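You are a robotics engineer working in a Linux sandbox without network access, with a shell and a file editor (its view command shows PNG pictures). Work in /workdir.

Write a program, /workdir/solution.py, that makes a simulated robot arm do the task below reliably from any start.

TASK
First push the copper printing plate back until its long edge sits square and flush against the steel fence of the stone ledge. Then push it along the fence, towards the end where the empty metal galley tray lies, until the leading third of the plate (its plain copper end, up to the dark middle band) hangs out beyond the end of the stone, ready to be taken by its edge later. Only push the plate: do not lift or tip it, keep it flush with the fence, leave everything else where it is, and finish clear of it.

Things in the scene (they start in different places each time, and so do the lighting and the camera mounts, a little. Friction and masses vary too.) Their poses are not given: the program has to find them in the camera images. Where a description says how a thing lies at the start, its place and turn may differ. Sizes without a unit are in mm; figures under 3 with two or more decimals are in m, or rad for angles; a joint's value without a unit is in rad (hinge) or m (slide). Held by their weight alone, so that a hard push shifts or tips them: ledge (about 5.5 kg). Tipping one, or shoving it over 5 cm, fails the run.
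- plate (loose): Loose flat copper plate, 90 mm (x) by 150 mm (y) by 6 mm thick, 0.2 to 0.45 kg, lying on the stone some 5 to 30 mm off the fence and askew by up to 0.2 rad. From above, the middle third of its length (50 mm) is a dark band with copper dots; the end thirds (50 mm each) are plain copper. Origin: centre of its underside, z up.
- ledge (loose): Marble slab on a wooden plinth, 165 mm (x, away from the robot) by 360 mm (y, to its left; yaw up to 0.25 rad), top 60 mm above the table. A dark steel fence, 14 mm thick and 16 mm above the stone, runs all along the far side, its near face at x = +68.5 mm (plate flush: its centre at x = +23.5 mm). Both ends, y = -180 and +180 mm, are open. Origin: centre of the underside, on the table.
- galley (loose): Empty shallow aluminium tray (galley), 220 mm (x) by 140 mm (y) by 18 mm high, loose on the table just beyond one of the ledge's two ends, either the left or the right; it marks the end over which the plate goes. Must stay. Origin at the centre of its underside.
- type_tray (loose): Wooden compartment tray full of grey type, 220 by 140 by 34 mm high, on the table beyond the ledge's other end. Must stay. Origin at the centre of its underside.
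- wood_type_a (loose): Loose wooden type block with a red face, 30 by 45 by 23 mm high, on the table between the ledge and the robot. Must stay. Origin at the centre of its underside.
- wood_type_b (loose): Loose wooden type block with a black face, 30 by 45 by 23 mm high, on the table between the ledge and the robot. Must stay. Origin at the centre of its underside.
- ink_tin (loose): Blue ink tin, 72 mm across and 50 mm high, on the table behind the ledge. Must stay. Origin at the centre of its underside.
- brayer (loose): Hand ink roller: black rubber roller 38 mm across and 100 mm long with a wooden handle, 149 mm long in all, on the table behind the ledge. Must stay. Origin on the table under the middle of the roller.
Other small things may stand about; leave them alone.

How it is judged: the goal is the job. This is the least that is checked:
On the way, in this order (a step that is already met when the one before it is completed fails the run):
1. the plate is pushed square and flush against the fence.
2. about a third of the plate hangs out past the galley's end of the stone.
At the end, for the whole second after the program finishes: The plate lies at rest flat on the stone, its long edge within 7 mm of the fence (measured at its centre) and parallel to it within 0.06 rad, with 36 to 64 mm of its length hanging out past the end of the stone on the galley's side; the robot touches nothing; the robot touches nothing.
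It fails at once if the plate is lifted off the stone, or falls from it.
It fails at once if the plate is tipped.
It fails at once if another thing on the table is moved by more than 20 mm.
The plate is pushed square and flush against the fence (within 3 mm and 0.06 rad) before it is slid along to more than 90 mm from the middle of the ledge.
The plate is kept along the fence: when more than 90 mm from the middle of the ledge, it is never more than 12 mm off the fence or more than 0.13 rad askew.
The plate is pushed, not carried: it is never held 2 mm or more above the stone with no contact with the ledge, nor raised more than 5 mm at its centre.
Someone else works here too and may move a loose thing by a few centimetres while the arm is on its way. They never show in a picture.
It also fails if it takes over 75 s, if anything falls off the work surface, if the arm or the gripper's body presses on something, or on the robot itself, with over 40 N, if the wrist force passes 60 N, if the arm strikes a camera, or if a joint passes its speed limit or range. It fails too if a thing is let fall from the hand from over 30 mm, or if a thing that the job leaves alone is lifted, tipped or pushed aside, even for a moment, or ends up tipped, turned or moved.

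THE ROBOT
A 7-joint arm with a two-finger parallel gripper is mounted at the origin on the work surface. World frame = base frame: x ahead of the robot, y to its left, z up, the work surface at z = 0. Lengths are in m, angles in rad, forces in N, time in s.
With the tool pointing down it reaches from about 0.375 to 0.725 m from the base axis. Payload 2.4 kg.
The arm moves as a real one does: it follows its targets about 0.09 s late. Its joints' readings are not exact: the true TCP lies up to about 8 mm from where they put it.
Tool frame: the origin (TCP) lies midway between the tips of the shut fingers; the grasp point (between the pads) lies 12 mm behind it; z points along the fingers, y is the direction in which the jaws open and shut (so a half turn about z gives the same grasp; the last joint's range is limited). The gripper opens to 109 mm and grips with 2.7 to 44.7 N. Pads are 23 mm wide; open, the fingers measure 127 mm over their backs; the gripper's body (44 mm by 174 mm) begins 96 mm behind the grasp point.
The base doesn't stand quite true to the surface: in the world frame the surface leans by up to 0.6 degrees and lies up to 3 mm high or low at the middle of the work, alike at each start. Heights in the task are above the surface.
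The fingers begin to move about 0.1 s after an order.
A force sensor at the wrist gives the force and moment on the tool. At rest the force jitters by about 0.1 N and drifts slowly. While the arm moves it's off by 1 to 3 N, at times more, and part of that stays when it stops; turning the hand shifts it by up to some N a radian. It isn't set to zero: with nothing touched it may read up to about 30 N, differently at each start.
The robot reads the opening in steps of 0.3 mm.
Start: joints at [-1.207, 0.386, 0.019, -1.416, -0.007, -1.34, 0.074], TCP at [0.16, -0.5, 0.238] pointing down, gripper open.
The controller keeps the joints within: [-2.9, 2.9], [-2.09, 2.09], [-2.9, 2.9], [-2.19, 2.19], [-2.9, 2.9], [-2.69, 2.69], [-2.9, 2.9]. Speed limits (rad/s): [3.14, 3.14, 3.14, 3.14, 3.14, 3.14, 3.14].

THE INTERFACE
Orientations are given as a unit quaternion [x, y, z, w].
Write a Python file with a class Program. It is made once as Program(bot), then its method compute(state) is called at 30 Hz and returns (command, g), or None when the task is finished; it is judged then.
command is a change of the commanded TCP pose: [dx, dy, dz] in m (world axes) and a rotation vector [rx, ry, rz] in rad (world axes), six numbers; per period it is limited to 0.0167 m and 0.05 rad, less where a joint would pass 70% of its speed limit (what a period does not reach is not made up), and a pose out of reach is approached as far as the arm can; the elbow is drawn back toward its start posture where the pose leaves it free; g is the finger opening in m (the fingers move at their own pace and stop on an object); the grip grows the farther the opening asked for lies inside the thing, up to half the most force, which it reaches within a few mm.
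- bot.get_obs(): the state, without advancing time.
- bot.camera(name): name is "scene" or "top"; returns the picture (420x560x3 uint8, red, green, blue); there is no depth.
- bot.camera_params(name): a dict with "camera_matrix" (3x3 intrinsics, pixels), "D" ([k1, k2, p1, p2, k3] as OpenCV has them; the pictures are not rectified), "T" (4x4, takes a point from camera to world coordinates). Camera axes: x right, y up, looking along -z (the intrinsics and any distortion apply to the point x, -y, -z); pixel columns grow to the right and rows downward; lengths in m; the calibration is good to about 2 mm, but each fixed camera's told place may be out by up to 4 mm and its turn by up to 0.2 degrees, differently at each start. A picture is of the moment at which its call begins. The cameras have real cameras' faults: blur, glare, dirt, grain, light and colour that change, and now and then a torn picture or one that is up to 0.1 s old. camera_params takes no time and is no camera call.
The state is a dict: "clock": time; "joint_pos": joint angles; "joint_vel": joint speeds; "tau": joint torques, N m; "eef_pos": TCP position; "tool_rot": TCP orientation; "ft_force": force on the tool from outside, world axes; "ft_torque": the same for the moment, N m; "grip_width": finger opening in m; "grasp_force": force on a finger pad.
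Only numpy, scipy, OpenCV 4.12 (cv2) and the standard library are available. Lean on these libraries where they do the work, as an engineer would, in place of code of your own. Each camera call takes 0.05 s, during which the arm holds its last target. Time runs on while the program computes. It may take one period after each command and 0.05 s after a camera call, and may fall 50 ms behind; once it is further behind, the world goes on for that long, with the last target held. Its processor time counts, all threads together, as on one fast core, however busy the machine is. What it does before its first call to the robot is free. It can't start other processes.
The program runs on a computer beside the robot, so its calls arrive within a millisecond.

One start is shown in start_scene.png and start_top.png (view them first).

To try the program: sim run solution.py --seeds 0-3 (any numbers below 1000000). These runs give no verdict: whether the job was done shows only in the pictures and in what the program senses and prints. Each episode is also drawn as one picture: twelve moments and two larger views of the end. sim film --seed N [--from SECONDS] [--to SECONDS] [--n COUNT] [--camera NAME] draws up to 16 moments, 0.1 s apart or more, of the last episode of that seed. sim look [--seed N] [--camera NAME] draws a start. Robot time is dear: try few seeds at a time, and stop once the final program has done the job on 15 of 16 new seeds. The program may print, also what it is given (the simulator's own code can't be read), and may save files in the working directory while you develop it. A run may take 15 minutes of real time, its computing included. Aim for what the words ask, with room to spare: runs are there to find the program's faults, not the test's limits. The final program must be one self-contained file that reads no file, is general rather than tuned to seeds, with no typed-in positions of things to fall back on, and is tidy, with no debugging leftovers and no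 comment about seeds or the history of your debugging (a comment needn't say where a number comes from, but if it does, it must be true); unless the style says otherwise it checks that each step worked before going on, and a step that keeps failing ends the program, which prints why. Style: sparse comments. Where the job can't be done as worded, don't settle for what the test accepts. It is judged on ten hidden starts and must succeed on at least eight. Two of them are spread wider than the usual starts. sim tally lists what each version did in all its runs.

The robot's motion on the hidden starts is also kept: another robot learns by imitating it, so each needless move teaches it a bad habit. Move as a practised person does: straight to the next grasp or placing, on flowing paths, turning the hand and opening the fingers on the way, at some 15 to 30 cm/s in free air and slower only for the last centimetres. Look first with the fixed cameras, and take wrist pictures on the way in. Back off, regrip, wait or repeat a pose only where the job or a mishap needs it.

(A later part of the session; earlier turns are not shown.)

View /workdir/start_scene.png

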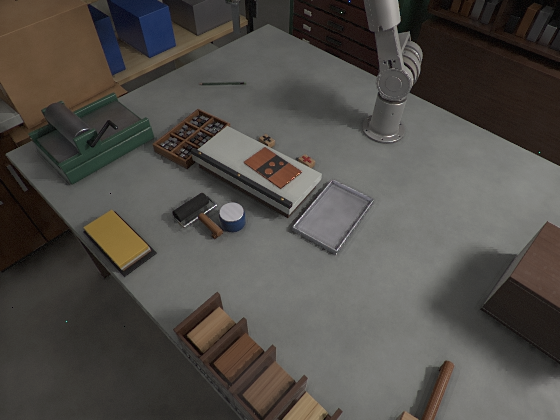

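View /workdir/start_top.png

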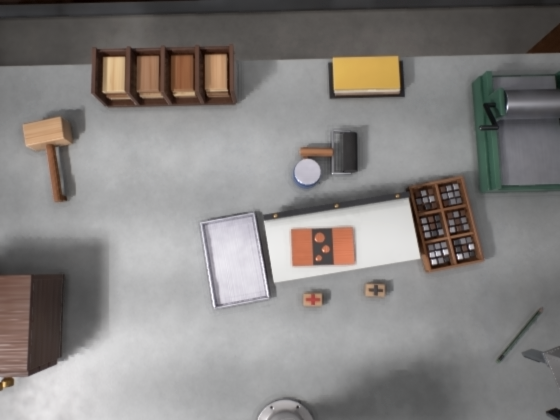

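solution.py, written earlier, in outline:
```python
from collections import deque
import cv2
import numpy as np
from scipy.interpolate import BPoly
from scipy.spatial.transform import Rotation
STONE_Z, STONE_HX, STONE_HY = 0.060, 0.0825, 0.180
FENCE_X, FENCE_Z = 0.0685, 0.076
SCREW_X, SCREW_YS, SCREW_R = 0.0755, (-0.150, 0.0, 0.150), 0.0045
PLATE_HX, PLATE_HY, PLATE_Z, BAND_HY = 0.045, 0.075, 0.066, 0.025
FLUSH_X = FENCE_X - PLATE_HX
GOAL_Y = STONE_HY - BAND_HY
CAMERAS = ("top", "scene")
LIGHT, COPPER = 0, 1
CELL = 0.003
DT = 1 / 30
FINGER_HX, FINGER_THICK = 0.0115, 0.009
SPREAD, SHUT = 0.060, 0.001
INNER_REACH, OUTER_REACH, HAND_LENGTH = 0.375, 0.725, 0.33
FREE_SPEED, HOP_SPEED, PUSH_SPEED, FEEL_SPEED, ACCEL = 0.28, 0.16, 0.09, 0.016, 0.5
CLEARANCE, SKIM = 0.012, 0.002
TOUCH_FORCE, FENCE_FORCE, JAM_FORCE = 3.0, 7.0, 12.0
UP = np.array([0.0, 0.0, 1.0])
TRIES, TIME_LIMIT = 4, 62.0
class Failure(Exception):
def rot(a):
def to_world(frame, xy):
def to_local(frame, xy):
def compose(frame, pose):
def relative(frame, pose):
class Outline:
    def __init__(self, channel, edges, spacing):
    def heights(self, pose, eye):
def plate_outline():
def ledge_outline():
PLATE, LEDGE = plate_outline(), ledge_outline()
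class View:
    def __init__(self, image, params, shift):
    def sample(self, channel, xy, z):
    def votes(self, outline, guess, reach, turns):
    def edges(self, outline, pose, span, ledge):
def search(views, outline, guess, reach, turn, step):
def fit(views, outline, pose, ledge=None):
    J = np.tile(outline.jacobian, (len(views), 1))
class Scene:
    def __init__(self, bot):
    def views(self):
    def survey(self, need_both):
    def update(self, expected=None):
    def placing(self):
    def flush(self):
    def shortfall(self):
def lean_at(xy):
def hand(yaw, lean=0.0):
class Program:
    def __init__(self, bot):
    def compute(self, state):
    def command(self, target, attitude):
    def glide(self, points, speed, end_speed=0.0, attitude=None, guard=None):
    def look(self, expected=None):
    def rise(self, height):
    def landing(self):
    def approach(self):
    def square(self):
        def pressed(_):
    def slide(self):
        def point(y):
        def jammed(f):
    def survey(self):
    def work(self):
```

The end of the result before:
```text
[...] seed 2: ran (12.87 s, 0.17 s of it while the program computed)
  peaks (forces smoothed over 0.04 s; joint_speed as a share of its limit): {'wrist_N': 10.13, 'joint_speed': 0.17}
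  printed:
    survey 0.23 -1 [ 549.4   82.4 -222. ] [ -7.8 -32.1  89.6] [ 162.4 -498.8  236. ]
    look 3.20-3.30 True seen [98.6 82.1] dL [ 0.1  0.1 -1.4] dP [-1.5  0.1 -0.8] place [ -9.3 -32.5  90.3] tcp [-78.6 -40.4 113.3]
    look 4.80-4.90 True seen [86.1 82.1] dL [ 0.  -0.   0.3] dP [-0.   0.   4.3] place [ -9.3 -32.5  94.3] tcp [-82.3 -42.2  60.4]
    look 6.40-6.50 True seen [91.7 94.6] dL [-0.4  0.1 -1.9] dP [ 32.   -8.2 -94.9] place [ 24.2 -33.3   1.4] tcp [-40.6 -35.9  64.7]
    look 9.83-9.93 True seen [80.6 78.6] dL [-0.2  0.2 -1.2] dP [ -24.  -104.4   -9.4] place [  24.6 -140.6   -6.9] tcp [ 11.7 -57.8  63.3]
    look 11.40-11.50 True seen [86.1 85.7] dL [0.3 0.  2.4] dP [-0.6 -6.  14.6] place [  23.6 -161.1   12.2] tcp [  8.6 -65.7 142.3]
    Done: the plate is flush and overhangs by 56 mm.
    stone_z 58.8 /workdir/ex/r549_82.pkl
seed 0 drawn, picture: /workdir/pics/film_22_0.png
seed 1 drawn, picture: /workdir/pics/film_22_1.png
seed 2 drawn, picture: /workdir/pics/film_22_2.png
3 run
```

```bash
cd /workdir; cat > al.py <<'E'
import pickle,sys,numpy as np
from solution import *
np.set_printoptions(precision=1,suppress=True,linewidth=200)
LOG,PICS=pickle.load(open(sys.argv[1],'rb'))
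f0=LOG[0][0]['ft_force']
a,b,n=map(float,sys.argv[2:5])
for i,(st,p,L) in enumerate(LOG):
    if a<=st['clock']<=b and i%n==0 and p is not None:
        e=st['eef_pos'];R=Rotation.from_quat(st['tool_rot'])
        print('%.2f'%st['clock'],'cmd',np.r_[to_local(L,p[:2]),p[2]]*1e3,'meas',np.r_[to_local(L,e[:2]),e[2]]*1e3,'F',st['ft_force']-f0,'w %.1f'%(st['grip_width']*1e3),(R*hand(L[2]).inv()).as_rotvec()*1e3)
E
python3 al.py ex/r574_15.pkl 0 0.6 1;python3 al.py ex/r574_15.pkl 3 13 2
```

View /workdir/pics/film_22_0.png

```text
0.21 cmd [-468.  -463.6  235.9] meas [-468.5 -463.9  235.9] F [-0.1 -0.   0. ] w 108.8 [    4.7     1.9 -1372.4]
0.24 cmd [-467.1 -463.   235.9] meas [-468.5 -463.9  235.9] F [-0.  -0.1 -0. ] w 108.8 [    4.7     1.9 -1372.4]
0.28 cmd [-465.7 -462.1  235.9] meas [-468.5 -463.9  235.9] F [ 0.  -0.1 -0. ] w 108.8 [    4.7     1.9 -1372.4]
0.31 cmd [-463.8 -460.8  235.9] meas [-468.5 -463.9  236. ] F [-0.1 -0.1  0. ] w 108.8 [    4.7     1.9 -1373. ]
0.34 cmd [-461.5 -459.3  235.9] meas [-468.4 -463.8  235.9] F [-0.1 -0.4  0.1] w 107.1 [    4.6     1.9 -1374.4]
0.38 cmd [-458.7 -457.5  235.9] meas [-468.4 -463.3  236. ] F [-0.2  0.1  0.3] w 103.8 [    4.7     2.2 -1376.6]
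0.41 cmd [-455.5 -455.3  235.9] meas [-468.6 -462.6  236.1] F [-0.9 -0.9 -0. ] w 99.6 [    3.3     2.7 -1379.5]
0.44 cmd [-451.8 -452.8  235.9] meas [-467.9 -461.4  236.4] F [-0.8 -0.6  0.1] w 95.1 [    1.9     3.4 -1382.1]
0.47 cmd [-447.7 -450.   235.9] meas [-466.  -459.7  236.7] F [-0.7 -0.7 -0.5] w 90.4 [    1.      3.3 -1383.9]
0.51 cmd [-443.1 -446.9  235.8] meas [-462.8 -457.7  237. ] F [-1.3 -0.1 -0.2] w 85.7 [    0.8     2.8 -1382.8]
0.54 cmd [-438.1 -443.3  235.8] meas [-458.6 -455.3  237.2] F [-1.3 -0.4 -1. ] w 80.9 [    1.      2.2 -1380. ]
0.57 cmd [-432.7 -439.4  235.7] meas [-453.2 -452.5  237.3] F [-0.7  0.5 -1.1] w 75.9 [    1.8     1.1 -1375.4]
3.04 cmd [-71.3  63.6 121. ] meas [-76.6  59.5 138.3] F [-2.3 -1.   0.7] w 60.0 [ -0.1  -8.4 118. ]
3.11 cmd [-70.8  65.  115.3] meas [-74.9  64.3 130.5] F [-1.7 -0.1 -0.2] w 60.0 [ -0.1  -8.  120.4]
3.17 cmd [-70.7  65.4 111.5] meas [-74.1  66.1 123.5] F [-2.5 -1.2 -0.7] w 60.0 [ -0.8  -6.9 120. ]
3.24 cmd [-70.7  65.5 110. ] meas [-73.8  66.2 117.9] F [-2.2 -1.3 -0.2] w 60.0 [ -1.5  -5.9 118.4]
3.41 cmd [-71.1  65.7 105.7] meas [-74.5  62.  113. ] F [-3.  -1.1 -0.1] w 60.0 [ -4.5  -4.1 109.8]
3.48 cmd [-71.1  65.8  99.1] meas [-74.8  60.1 111.4] F [-2.8 -1.7  0.6] w 60.0 [ -5.2  -2.9 106.2]
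3.54 cmd [-71.1  65.9  90.3] meas [-74.4  61.  106.6] F [-2.2 -1.4 -0.4] w 60.0 [ -4.   -3.7 105.2]
3.61 cmd [-71.1  65.9  82.2] meas [-74.2  62.3  99.3] F [-2.5 -1.2 -0.8] w 60.0 [ -3.1  -4.1 106.9]
3.67 cmd [-71.1  65.9  76.2] meas [-74.3  63.3  90.6] F [-2.9 -1.4 -0.3] w 60.0 [ -2.1  -3.6 106.4]
3.74 cmd [-71.1  65.9  72.1] meas [-74.6  63.7  83. ] F [-2.7 -1.6 -0.5] w 60.0 [ -2.   -2.6 105.7]
3.81 cmd [-71.1  65.9  69.9] meas [-74.8  63.7  77.5] F [-2.2 -1.6 -0.8] w 60.0 [ -2.7  -2.2 105.5]
3.88 cmd [-71.1  65.9  69. ] meas [-74.6  63.9  74. ] F [-2.2 -1.3 -0.3] w 60.0 [ -2.7  -2.4 105.7]
3.94 cmd [-71.1  65.9  67.9] meas [-74.4  64.2  72.2] F [-2.7 -1.2 -0.5] w 60.0 [ -2.4  -3.  106.2]
4.01 cmd [-71.1  65.9  66.9] meas [-74.2  64.8  71.2] F [-2.5 -1.  -0. ] w 60.0 [ -1.9  -3.6 107.3]
4.08 cmd [-71.1  65.9  65.8] meas [-74.1  65.9  70.1] F [-2.3 -1.5  0.2] w 60.0 [ -1.   -3.9 109.3]
4.14 cmd [-71.1  65.9  64.7] meas [-73.9  66.8  69.1] F [-2.4 -1.7 -0.3] w 60.0 [ -0.6  -4.6 111.1]
4.21 cmd [-71.1  65.9  63.7] meas [-74.   67.2  68. ] F [-2.2 -1.4 -0. ] w 60.0 [ -1.   -4.4 111.9]
4.28 cmd [-71.1  65.9  62.6] meas [-74.1  67.3  66.9] F [-2.1 -1.4  0.1] w 60.0 [ -1.3  -4.2 112.2]
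4.34 cmd [-71.1  65.9  61.5] meas [-74.2  67.1  65.8] F [-2.6 -1.5 -0.4] w 60.0 [ -1.5  -4.1 111.9]
4.41 cmd [-71.1  65.9  60.5] meas [-74.2  66.6  64.8] F [-2.6 -1.1 -0.2] w 60.0 [ -1.7  -4.1 110.9]
4.47 cmd [-71.1  65.9  59.4] meas [-74.2  66.   63.7] F [-2.2 -1.  -0.3] w 60.0 [ -1.9  -4.  109.7]
4.54 cmd [-71.1  65.9  58.3] meas [-74.2  65.4  62.7] F [-2.3 -1.2 -0. ] w 60.0 [ -2.   -3.9 108.5]
4.61 cmd [-71.1  65.9  57.3] meas [-74.2  64.7  61.6] F [-2.6 -1.2  0.1] w 60.0 [ -2.   -3.8 107.2]
4.67 cmd [-71.1  65.9  56.2] meas [-74.1  64.2  60.6] F [-2.6 -1.4 -0.2] w 60.0 [ -2.  -4. 106.]
4.74 cmd [-71.1  65.9  55.1] meas [-74.   63.6  59.5] F [-2.5 -1.5  0.1] w 60.0 [ -2.   -4.2 104.8]
4.81 cmd [-73.9  63.2  58.8] meas [-73.9  63.2  58.8] F [-3.1 -0.7  7.8] w 60.0 [ -1.4  -4.6 105.7]
4.88 cmd [-71.2  65.8  60.8] meas [-73.9  63.2  58.9] F [-2.1 -2.2  2.6] w 60.0 [ -2.2  -5.9 107. ]
5.04 cmd [-70.6  65.9  60.8] meas [-76.2  63.5  60.8] F [-2.5 -1.6 -0.2] w 60.0 [ -2.6   1.6 106.1]
5.11 cmd [-67.9  66.6  60.8] meas [-75.6  64.   61.3] F [-2.8 -1.6 -0.4] w 60.0 [ -2.5   0.7 106.5]
5.17 cmd [-64.7  67.4  60.8] meas [-73.8  64.4  62.8] F [-3.3 -2.4 -0.3] w 60.0 [ -2.5  -1.8 105.5]
5.24 cmd [-61.5  68.3  60.8] meas [-70.1  65.4  64. ] F [-2.2 -1.8  0. ] w 60.0 [ -2.2  -5.2 100.9]
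5.31 cmd [-58.2  69.1  60.8] meas [-66.7  66.4  64.3] F [-2.1 -1.7 -0.8] w 60.0 [-2.  -5.9 90.3]
5.38 cmd [-55.   69.9  60.8] meas [-63.4  67.4  64.2] F [-2.6 -1.1 -0. ] w 60.0 [-1.9 -5.8 75.8]
5.44 cmd [-51.8  70.7  60.8] meas [-60.7  68.2  64. ] F [-4.4 -1.7  1. ] w 60.0 [-2.2 -4.  59.6]
5.51 cmd [-48.5  71.5  60.8] meas [-57.4  69.2  63.8] F [-3.4 -1.7  0.7] w 60.0 [-2.1 -4.1 42. ]
5.58 cmd [-45.3  72.3  60.8] meas [-54.   70.2  63.7] F [-3.5 -1.2  0.9] w 60.0 [-2.1 -4.2 25.9]
5.64 cmd [-42.5  73.1  60.8] meas [-50.7  71.2  63.6] F [-3.7 -1.3  0.6] w 60.0 [-2.2 -4.1 12.4]
5.71 cmd [-41.2  73.4  60.8] meas [-47.5  72.3  63.5] F [-2.8 -1.9  0.7] w 60.0 [-2.2 -4.2  2.6]
5.78 cmd [-40.5  73.4  60.8] meas [-45.3  72.9  63.4] F [-2.9 -1.5  0.8] w 60.0 [-2.3 -4.3 -4.4]
5.84 cmd [-39.4  73.4  60.8] meas [-44.3  73.1  63.3] F [-3.1 -1.3  0.6] w 60.0 [-2.3 -3.9 -5.1]
5.91 cmd [-38.3  73.4  60.8] meas [-43.3  73.   63.3] F [-3.3 -1.3  0.8] w 60.0 [-2.3 -3.7 -3.4]
5.97 cmd [-37.3  73.4  60.8] meas [-42.2  72.8  63.3] F [-3.2 -1.3  0.8] w 60.0 [-2.3 -3.9 -1.7]
6.04 cmd [-36.2  73.4  60.8] meas [-41.1  72.7  63.3] F [-3.2 -1.1  0.7] w 60.0 [-2.2 -3.9 -2.2]
6.11 cmd [-35.1  73.4  60.8] meas [-40.   72.5  63.3] F [-3.3 -1.   0.6] w 60.0 [-2.2 -4.  -2.7]
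6.17 cmd [-34.1  73.4  60.8] meas [-38.9  72.4  63.3] F [-3.4 -1.1  0.9] w 60.0 [-2.2 -4.  -3.1]
6.24 cmd [-33.   73.4  60.8] meas [-37.8  72.4  63.3] F [-3.5 -1.1  0.5] w 60.0 [-2.3 -4.  -3.3]
6.31 cmd [-31.9  73.4  60.8] meas [-36.8  72.3  63.3] F [-3.6 -1.3  0.5] w 60.0 [-2.3 -4.  -3.6]
6.38 cmd [-30.9  73.4  60.8] meas [-35.7  72.3  63.3] F [-3.  -1.1  0.5] w 60.0 [-2.3 -4.  -3.7]
6.44 cmd [-29.8  73.4  60.8] meas [-34.7  72.2  63.3] F [-3.6 -1.4  0.8] w 60.0 [-2.5 -3.8 -3.3]
6.51 cmd [-28.7  73.4  60.8] meas [-34.6  72.2  63.3] F [-6.2 -1.5  2.9] w 60.0 [-2.8 -1.4 -3.5]
6.58 cmd [-27.7  73.4  60.8] meas [-34.6  72.2  63.2] F [-8.2 -1.9  4.7] w 60.0 [-3.4  0.9 -3.3]
6.64 cmd [-34.5  72.2  63.2] meas [-34.5  72.2  63.2] F [-9.9 -2.2  6.6] w 60.0 [-4.1  3.1 -3.1]
6.71 cmd [-36.2  72.3  63.7] meas [-34.1  72.3  63.2] F [-6.8 -1.3  4.8] w 60.0 [-3.6  2.4 -3.5]
6.88 cmd [-36.7  72.3  66.5] meas [-37.4  71.7  64.8] F [-2.5 -1.1 -0.3] w 60.0 [-1.9 -4.6 -3.9]
6.94 cmd [-37.5  72.4  71.4] meas [-37.8  71.5  66. ] F [-2.3 -0.9 -0.4] w 58.3 [-1.7 -5.  -4.2]
7.01 cmd [-38.1  73.6  78.5] meas [-38.6  71.1  69.2] F [-1.4 -1.1 -0.5] w 50.8 [-1.4 -6.1 -5.1]
7.08 cmd [-36.6  78.8  85.9] meas [-41.9  70.1  74.5] F [-2.3 -1.1 -0.4] w 41.6 [-3.1 -0.2 -7.1]
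7.14 cmd [-32.5  87.6  90.2] meas [-42.   71.2  82.2] F [-2.9 -1.6  0.8] w 32.1 [-4.8 -0.3 -9. ]
7.21 cmd [-27.7  96.9  92.2] meas [-38.6  76.5  89.4] F [-2.8 -1.9  0.6] w 22.3 [ -5.3  -3.6 -11.4]
7.28 cmd [-22.7 106.3  93.3] meas [-33.9  86.6  94.5] F [-2.7 -2.5  0.1] w 12.6 [ -3.1  -6.4 -11.2]
7.34 cmd [-17.6 115.7  93.9] meas [-28.2  99.4  97. ] F [-1.2 -1.9  0.3] w 4.2 [ 0.1 -9.2 -6.9]
7.41 cmd [-12.5 125.   93.9] meas [-23.3 111.4  97.9] F [-2.8 -0.6  0.2] w 1.7 [ 0.8 -9.4 -2. ]
7.47 cmd [ -7.3 134.3  93.6] meas [-18.6 121.2  98.3] F [-2.5 -0.8 -0.1] w 1.1 [ 1.  -8.7 -0. ]
7.54 cmd [ -2.2 143.6  92.8] meas [-13.9 130.   98.2] F [-2.2 -0.6 -0.3] w 1.1 [ 0.3 -7.3 -0.6]
7.61 cmd [  2.9 152.8  91.1] meas [ -9.1 139.   97.7] F [-2.5 -1.2 -0.5] w 1.1 [ 0.  -6.5 -1.8]
7.67 cmd [  7.7 161.4  87.8] meas [ -3.9 148.   96.7] F [-3.1 -1.2 -0.1] w 1.1 [ 0.1 -6.6 -2.9]
7.74 cmd [ 10.6 166.6  82.1] meas [  1.3 156.8  94.5] F [-2.6 -0.8  0.5] w 1.1 [ 0.1 -7.1 -2.7]
7.81 cmd [ 11.4 168.   76. ] meas [  6.5 165.4  90.1] F [-0.1 -0.2 -0.2] w 1.1 [  1.4 -10.2  -0.2]
7.88 cmd [ 11.5 168.2  71.7] meas [  7.8 169.8  83.8] F [-2.  -0.1 -0.1] w 1.1 [ 1.3 -7.2  2.3]
7.94 cmd [ 11.5 168.2  69.3] meas [  8.8 170.6  78.5] F [-2.7 -0.7  0.1] w 1.1 [ 0.7 -6.1  1.5]
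8.01 cmd [ 11.5 168.2  67.8] meas [  9.9 169.9  74.7] F [-2.5 -1.3 -0.3] w 1.1 [ 0.4 -7.6 -0.3]
8.07 cmd [ 11.5 168.2  65.8] meas [  9.4 168.4  72.4] F [-2.1 -0.5 -0.2] w 1.1 [-1.3 -6.1 -2.2]
8.14 cmd [ 11.5 168.2  63.8] meas [  8.9 166.8  70.5] F [-2.6 -1.2  0.2] w 1.1 [-2.9 -4.3 -4. ]
8.21 cmd [ 11.5 168.2  61.8] meas [  8.9 165.7  68.4] F [-2.8 -0.8  0.4] w 1.1 [-2.9 -3.9 -5.9]
8.28 cmd [ 11.5 168.2  60.9] meas [  9.1 164.5  66.2] F [-2.2 -1.  -0.1] w 1.1 [-2.8 -4.  -8. ]
8.34 cmd [ 11.5 167.6  60.8] meas [  8.9 164.4  64.5] F [-2.6 -1.5  0.5] w 1.1 [-3.1 -3.7 -8.4]
8.41 cmd [ 11.5 165.3  60.8] meas [  8.7 165.3  63.6] F [-2.5 -1.2 -0. ] w 1.1 [-2.5 -3.6 -6.8]
8.47 cmd [ 11.6 163.   60.8] meas [  8.5 165.7  63.4] F [-2.4 -1.3  0.3] w 1.1 [-2.4 -3.8 -3.7]
8.54 cmd [ 11.6 160.7  60.8] meas [  8.1 165.7  63. ] F [-2.2 -1.  -0. ] w 1.1 [-2.5 -3.4 -0.1]
8.61 cmd [ 11.6 158.3  60.8] meas [  7.7 165.   62.6] F [-2.5 -1.  -0.5] w 1.1 [-1.8 -2.7  2.6]
8.68 cmd [ 11.6 156.   60.8] meas [  8.  161.7  62.4] F [-2.2 -1.4 -0.4] w 1.1 [-2.7 -2.8  1.7]
8.74 cmd [ 11.7 153.7  60.8] meas [  8.1 159.4  62.1] F [-2.3 -0.2  0.9] w 1.1 [-1.8 -2.4 -1.1]
8.81 cmd [ 11.7 151.3  60.8] meas [  8.2 156.7  61.8] F [-2.5  0.   0.5] w 1.1 [-1.8 -2.2 -1.4]
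8.88 cmd [ 11.7 149.5  60.8] meas [  8.3 153.6  61.7] F [-2.8 -0.3 -0.6] w 1.1 [-2.3 -2.1 -2.1]
8.94 cmd [ 11.8 144.3  60.8] meas [  8.3 150.7  61.8] F [-2.9 -0.9 -0.8] w 1.1 [-2.9 -2.2 -3. ]
9.01 cmd [ 11.9 138.3  60.8] meas [  8.4 147.9  61.9] F [-2.9  0.3 -0.7] w 1.1 [-1.5 -2.4 -2.7]
9.07 cmd [ 11.9 132.3  60.8] meas [  8.5 142.5  62.2] F [-2.9 -0.5 -0.6] w 1.1 [-1.7 -2.9 -2.5]
9.14 cmd [ 12.  126.3  60.8] meas [  8.8 135.6  62.7] F [-2.1 -0.4 -0.3] w 1.1 [-2.6 -3.4 -3.4]
9.21 cmd [ 12.1 120.3  60.8] meas [  8.9 129.1  63. ] F [-3.1 -1.2 -1.2] w 1.1 [-2.8 -3.6 -4.2]
9.28 cmd [ 12.1 114.3  60.8] meas [  9.  123.   63.1] F [-2.5 -0.3 -0.3] w 1.1 [-2.6 -3.8 -4.3]
9.34 cmd [ 12.2 108.3  60.8] meas [  9.1 117.   63.2] F [-2.  -0.2 -0.9] w 1.1 [-2.5 -3.9 -4.2]
9.41 cmd [ 12.3 102.3  60.8] meas [  9.2 111.1  63.3] F [-3.  -0.5 -0.1] w 1.1 [-2.4 -3.9 -4.2]
9.47 cmd [12.4 96.4 60.8] meas [  9.2 105.2  63.3] F [-2.3 -0.8 -0.6] w 1.1 [-2.4 -4.  -4.1]
9.54 cmd [12.4 90.4 60.8] meas [ 9.3 99.2 63.3] F [-2.3 -0.5 -1.5] w 1.1 [-2.3 -3.9 -4.1]
9.61 cmd [12.5 84.4 60.8] meas [ 9.4 93.3 63.3] F [-1.7 -0.8 -0.1] w 1.1 [-2.3 -4.  -4. ]
9.68 cmd [12.6 78.4 60.8] meas [ 9.4 87.4 63.3] F [-2.2 -1.  -0.2] w 1.1 [-2.3 -3.9 -4. ]
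9.74 cmd [12.6 72.4 60.8] meas [ 9.5 81.4 63.3] F [-2.6 -0.4 -0.8] w 1.1 [-2.3 -3.9 -4. ]
9.81 cmd [12.7 66.4 60.8] meas [ 9.6 75.4 63.4] F [-2.5 -0.6 -0.7] w 1.1 [-2.3 -3.9 -4. ]
9.88 cmd [12.8 60.4 60.8] meas [ 9.6 69.4 63.4] F [-2.8 -0.3 -0.6] w 1.1 [-2.3 -3.9 -3.9]
9.94 cmd [12.9 54.4 60.8] meas [ 9.7 63.5 63.4] F [-2.6  0.  -1.1] w 1.1 [-2.3 -3.9 -3.9]
10.01 cmd [12.9 48.4 60.8] meas [ 9.8 57.5 63.4] F [-3.   0.1 -1.4] w 1.1 [-2.3 -3.9 -3.8]
10.07 cmd [13.  42.4 60.8] meas [ 9.8 51.5 63.4] F [-2.5  0.2 -0.9] w 1.1 [-2.3 -3.9 -3.7]
10.14 cmd [13.1 36.4 60.8] meas [ 9.7 45.4 63.4] F [-2.2  0.1 -1.3] w 1.1 [-2.3 -3.8 -3.2]
10.21 cmd [13.2 30.4 60.8] meas [ 9.6 39.4 63.4] F [-3.  -0.1 -1. ] w 1.1 [-2.3 -3.8 -2.3]
10.28 cmd [13.2 24.4 60.8] meas [ 9.4 33.4 63.5] F [-2.9 -0.9 -0.7] w 1.1 [-2.3 -3.8 -0.7]
10.34 cmd [13.3 18.4 60.8] meas [ 9.1 27.5 63.6] F [-2.6 -0.6 -1.2] w 1.1 [-2.4 -3.4 -1. ]
10.41 cmd [13.4 12.4 60.8] meas [ 9.2 21.5 64.1] F [-3.1 -0.  -0.5] w 1.1 [-2.4 -3.6 -1.7]
10.47 cmd [13.4  6.4 60.8] meas [ 9.8 15.4 64.6] F [-2.1 -0.3 -0.4] w 1.1 [-2.3 -5.1 -2.3]
10.54 cmd [13.5  0.4 60.8] meas [10.1  9.4 64.6] F [-1.9 -0.7 -0.3] w 1.1 [-2.2 -5.4 -3.2]
10.61 cmd [13.6 -5.6 60.8] meas [10.4  3.5 64.5] F [-2.3 -0.8  0.3] w 1.1 [-2.1 -5.5 -3.8]
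10.68 cmd [ 13.7 -11.6  60.8] meas [10.6 -2.4 64.4] F [-2.6 -0.3  1.7] w 1.1 [-2.  -5.4 -6. ]
10.74 cmd [ 13.7 -17.6  60.8] meas [10.7 -8.3 64.2] F [-2.4 -0.5  1.1] w 1.1 [-2.  -5.2 -5.6]
10.81 cmd [ 13.8 -23.6  60.8] meas [ 10.9 -14.4  64. ] F [-2.9 -0.7  1. ] w 1.1 [-2.1 -5.  -4.9]
10.88 cmd [ 13.9 -29.6  60.8] meas [ 10.9 -20.4  63.8] F [-2.8 -0.4  0.8] w 1.1 [-2.2 -4.9 -4.2]
10.94 cmd [ 13.9 -35.6  60.8] meas [ 11.  -26.5  63.6] F [-2.3 -0.5  0.5] w 1.1 [-2.2 -4.6 -3.8]
11.01 cmd [ 14.  -41.6  60.8] meas [ 11.  -32.5  63.5] F [-2.5 -0.3  0.8] w 1.1 [-2.2 -4.4 -3.4]
11.07 cmd [ 14.1 -47.1  60.8] meas [ 11.  -38.5  63.4] F [-2.7 -0.   0.2] w 1.1 [-2.2 -4.3 -3.1]
11.14 cmd [ 14.1 -50.5  60.8] meas [ 11.1 -44.5  63.4] F [-3.2 -0.4  1. ] w 1.1 [-2.4 -4.2 -2.9]
11.21 cmd [ 14.1 -52.2  60.8] meas [ 11.  -49.8  63.3] F [-2.7  0.2  0.1] w 1.1 [-2.5 -4.1 -3. ]
11.28 cmd [ 14.7 -54.3  60.8] meas [ 11.4 -54.5  63.3] F [-3.  -0.4  0.8] w 1.1 [-2.6 -4.   0. ]
11.44 cmd [ 14.6 -56.9  60.8] meas [ 11.1 -57.2  63.2] F [-2.5 -1.2 -0.6] w 1.1 [-3.4 -3.6 -1.7]
11.51 cmd [ 14.6 -59.6  60.8] meas [ 11.4 -57.   63.3] F [-2.4 -1.  -0.6] w 1.1 [-3.2 -3.8  1.6]
11.57 cmd [ 14.5 -62.3  60.8] meas [ 11.9 -57.1  63.3] F [-2.3  0.5 -0.2] w 1.1 [-2.1 -4.   5.2]
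11.64 cmd [ 14.4 -64.9  60.8] meas [ 11.7 -59.6  63.3] F [-2.8 -0.7  0.8] w 1.1 [-2.  -3.7  5.2]
11.71 cmd [ 14.4 -66.6  60.8] meas [ 11.6 -62.5  63.3] F [-2.4 -0.6  0.2] w 1.1 [-2.  -3.9  4.5]
11.78 cmd [ 14.3 -67.4  60.8] meas [ 11.5 -65.4  63.3] F [-2.3 -0.9  0.2] w 1.1 [-2.1 -3.9  3.5]
11.84 cmd [ 14.2 -66.2  61.8] meas [ 11.4 -67.5  63.3] F [-2.5 -0.9 -0.1] w 1.1 [-2.1 -4.   2.4]
11.91 cmd [ 14.  -64.4  65.3] meas [ 11.  -68.6  63.3] F [-1.9 -0.8 -0.2] w 1.1 [-2.2 -3.5  0.8]
11.97 cmd [ 13.9 -63.   71.2] meas [ 10.4 -69.   63.6] F [-1.9 -1.1 -1.3] w 1.1 [-2.2 -1.5 -1.4]
12.04 cmd [ 13.7 -61.8  79.5] meas [  9.8 -69.   66.9] F [-2.5 -2.6 -1.1] w 1.1 [-3.1 -0.6 -3.6]
12.11 cmd [ 13.6 -60.8  89.8] meas [  9.6 -67.   73.8] F [-2.1 -1.2 -0.7] w 1.1 [-2.8  0.1 -3.4]
12.18 cmd [ 13.6 -60.2 100.4] meas [  9.6 -65.3  83.4] F [-2.1 -1.2 -1.1] w 1.1 [-3.1 -0.4 -2.3]
12.24 cmd [ 13.5 -59.8 111.1] meas [  9.8 -63.8  94.2] F [-2.2 -0.6 -0.4] w 1.1 [-3.3 -1.  -1.1]
12.31 cmd [ 13.5 -59.6 120.7] meas [ 10.  -62.4 105.1] F [-2.1 -1.2 -0.2] w 1.1 [-3.3 -1.5  0.3]
12.38 cmd [ 13.5 -59.5 128.3] meas [ 10.2 -61.2 115.6] F [-2.6 -1.  -0.6] w 1.1 [-3.4 -2.1  1.7]
12.44 cmd [ 13.5 -59.5 133.8] meas [ 10.5 -60.3 124.8] F [-2.9 -0.6  0.5] w 1.1 [-3.4 -2.7  3.1]
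12.51 cmd [ 13.5 -59.5 137.4] meas [ 10.7 -59.9 131.9] F [-2.4 -0.4 -0.2] w 1.1 [-3.1 -3.3  3.6]
12.57 cmd [ 13.5 -59.5 139.2] meas [ 10.6 -59.7 137. ] F [-2.2 -0.6  0.2] w 1.1 [-3.  -3.5  3.6]
12.64 cmd [ 13.5 -59.5 139.9] meas [ 10.7 -59.6 140.1] F [-2.5 -1.   0.2] w 1.1 [-2.9 -3.6  3.9]
12.71 cmd [ 13.1 -59.3 140. ] meas [ 10.2 -59.2 141.5] F [-2.3 -1.2 -0. ] w 1.1 [-2.6 -3.5  1.3]
```

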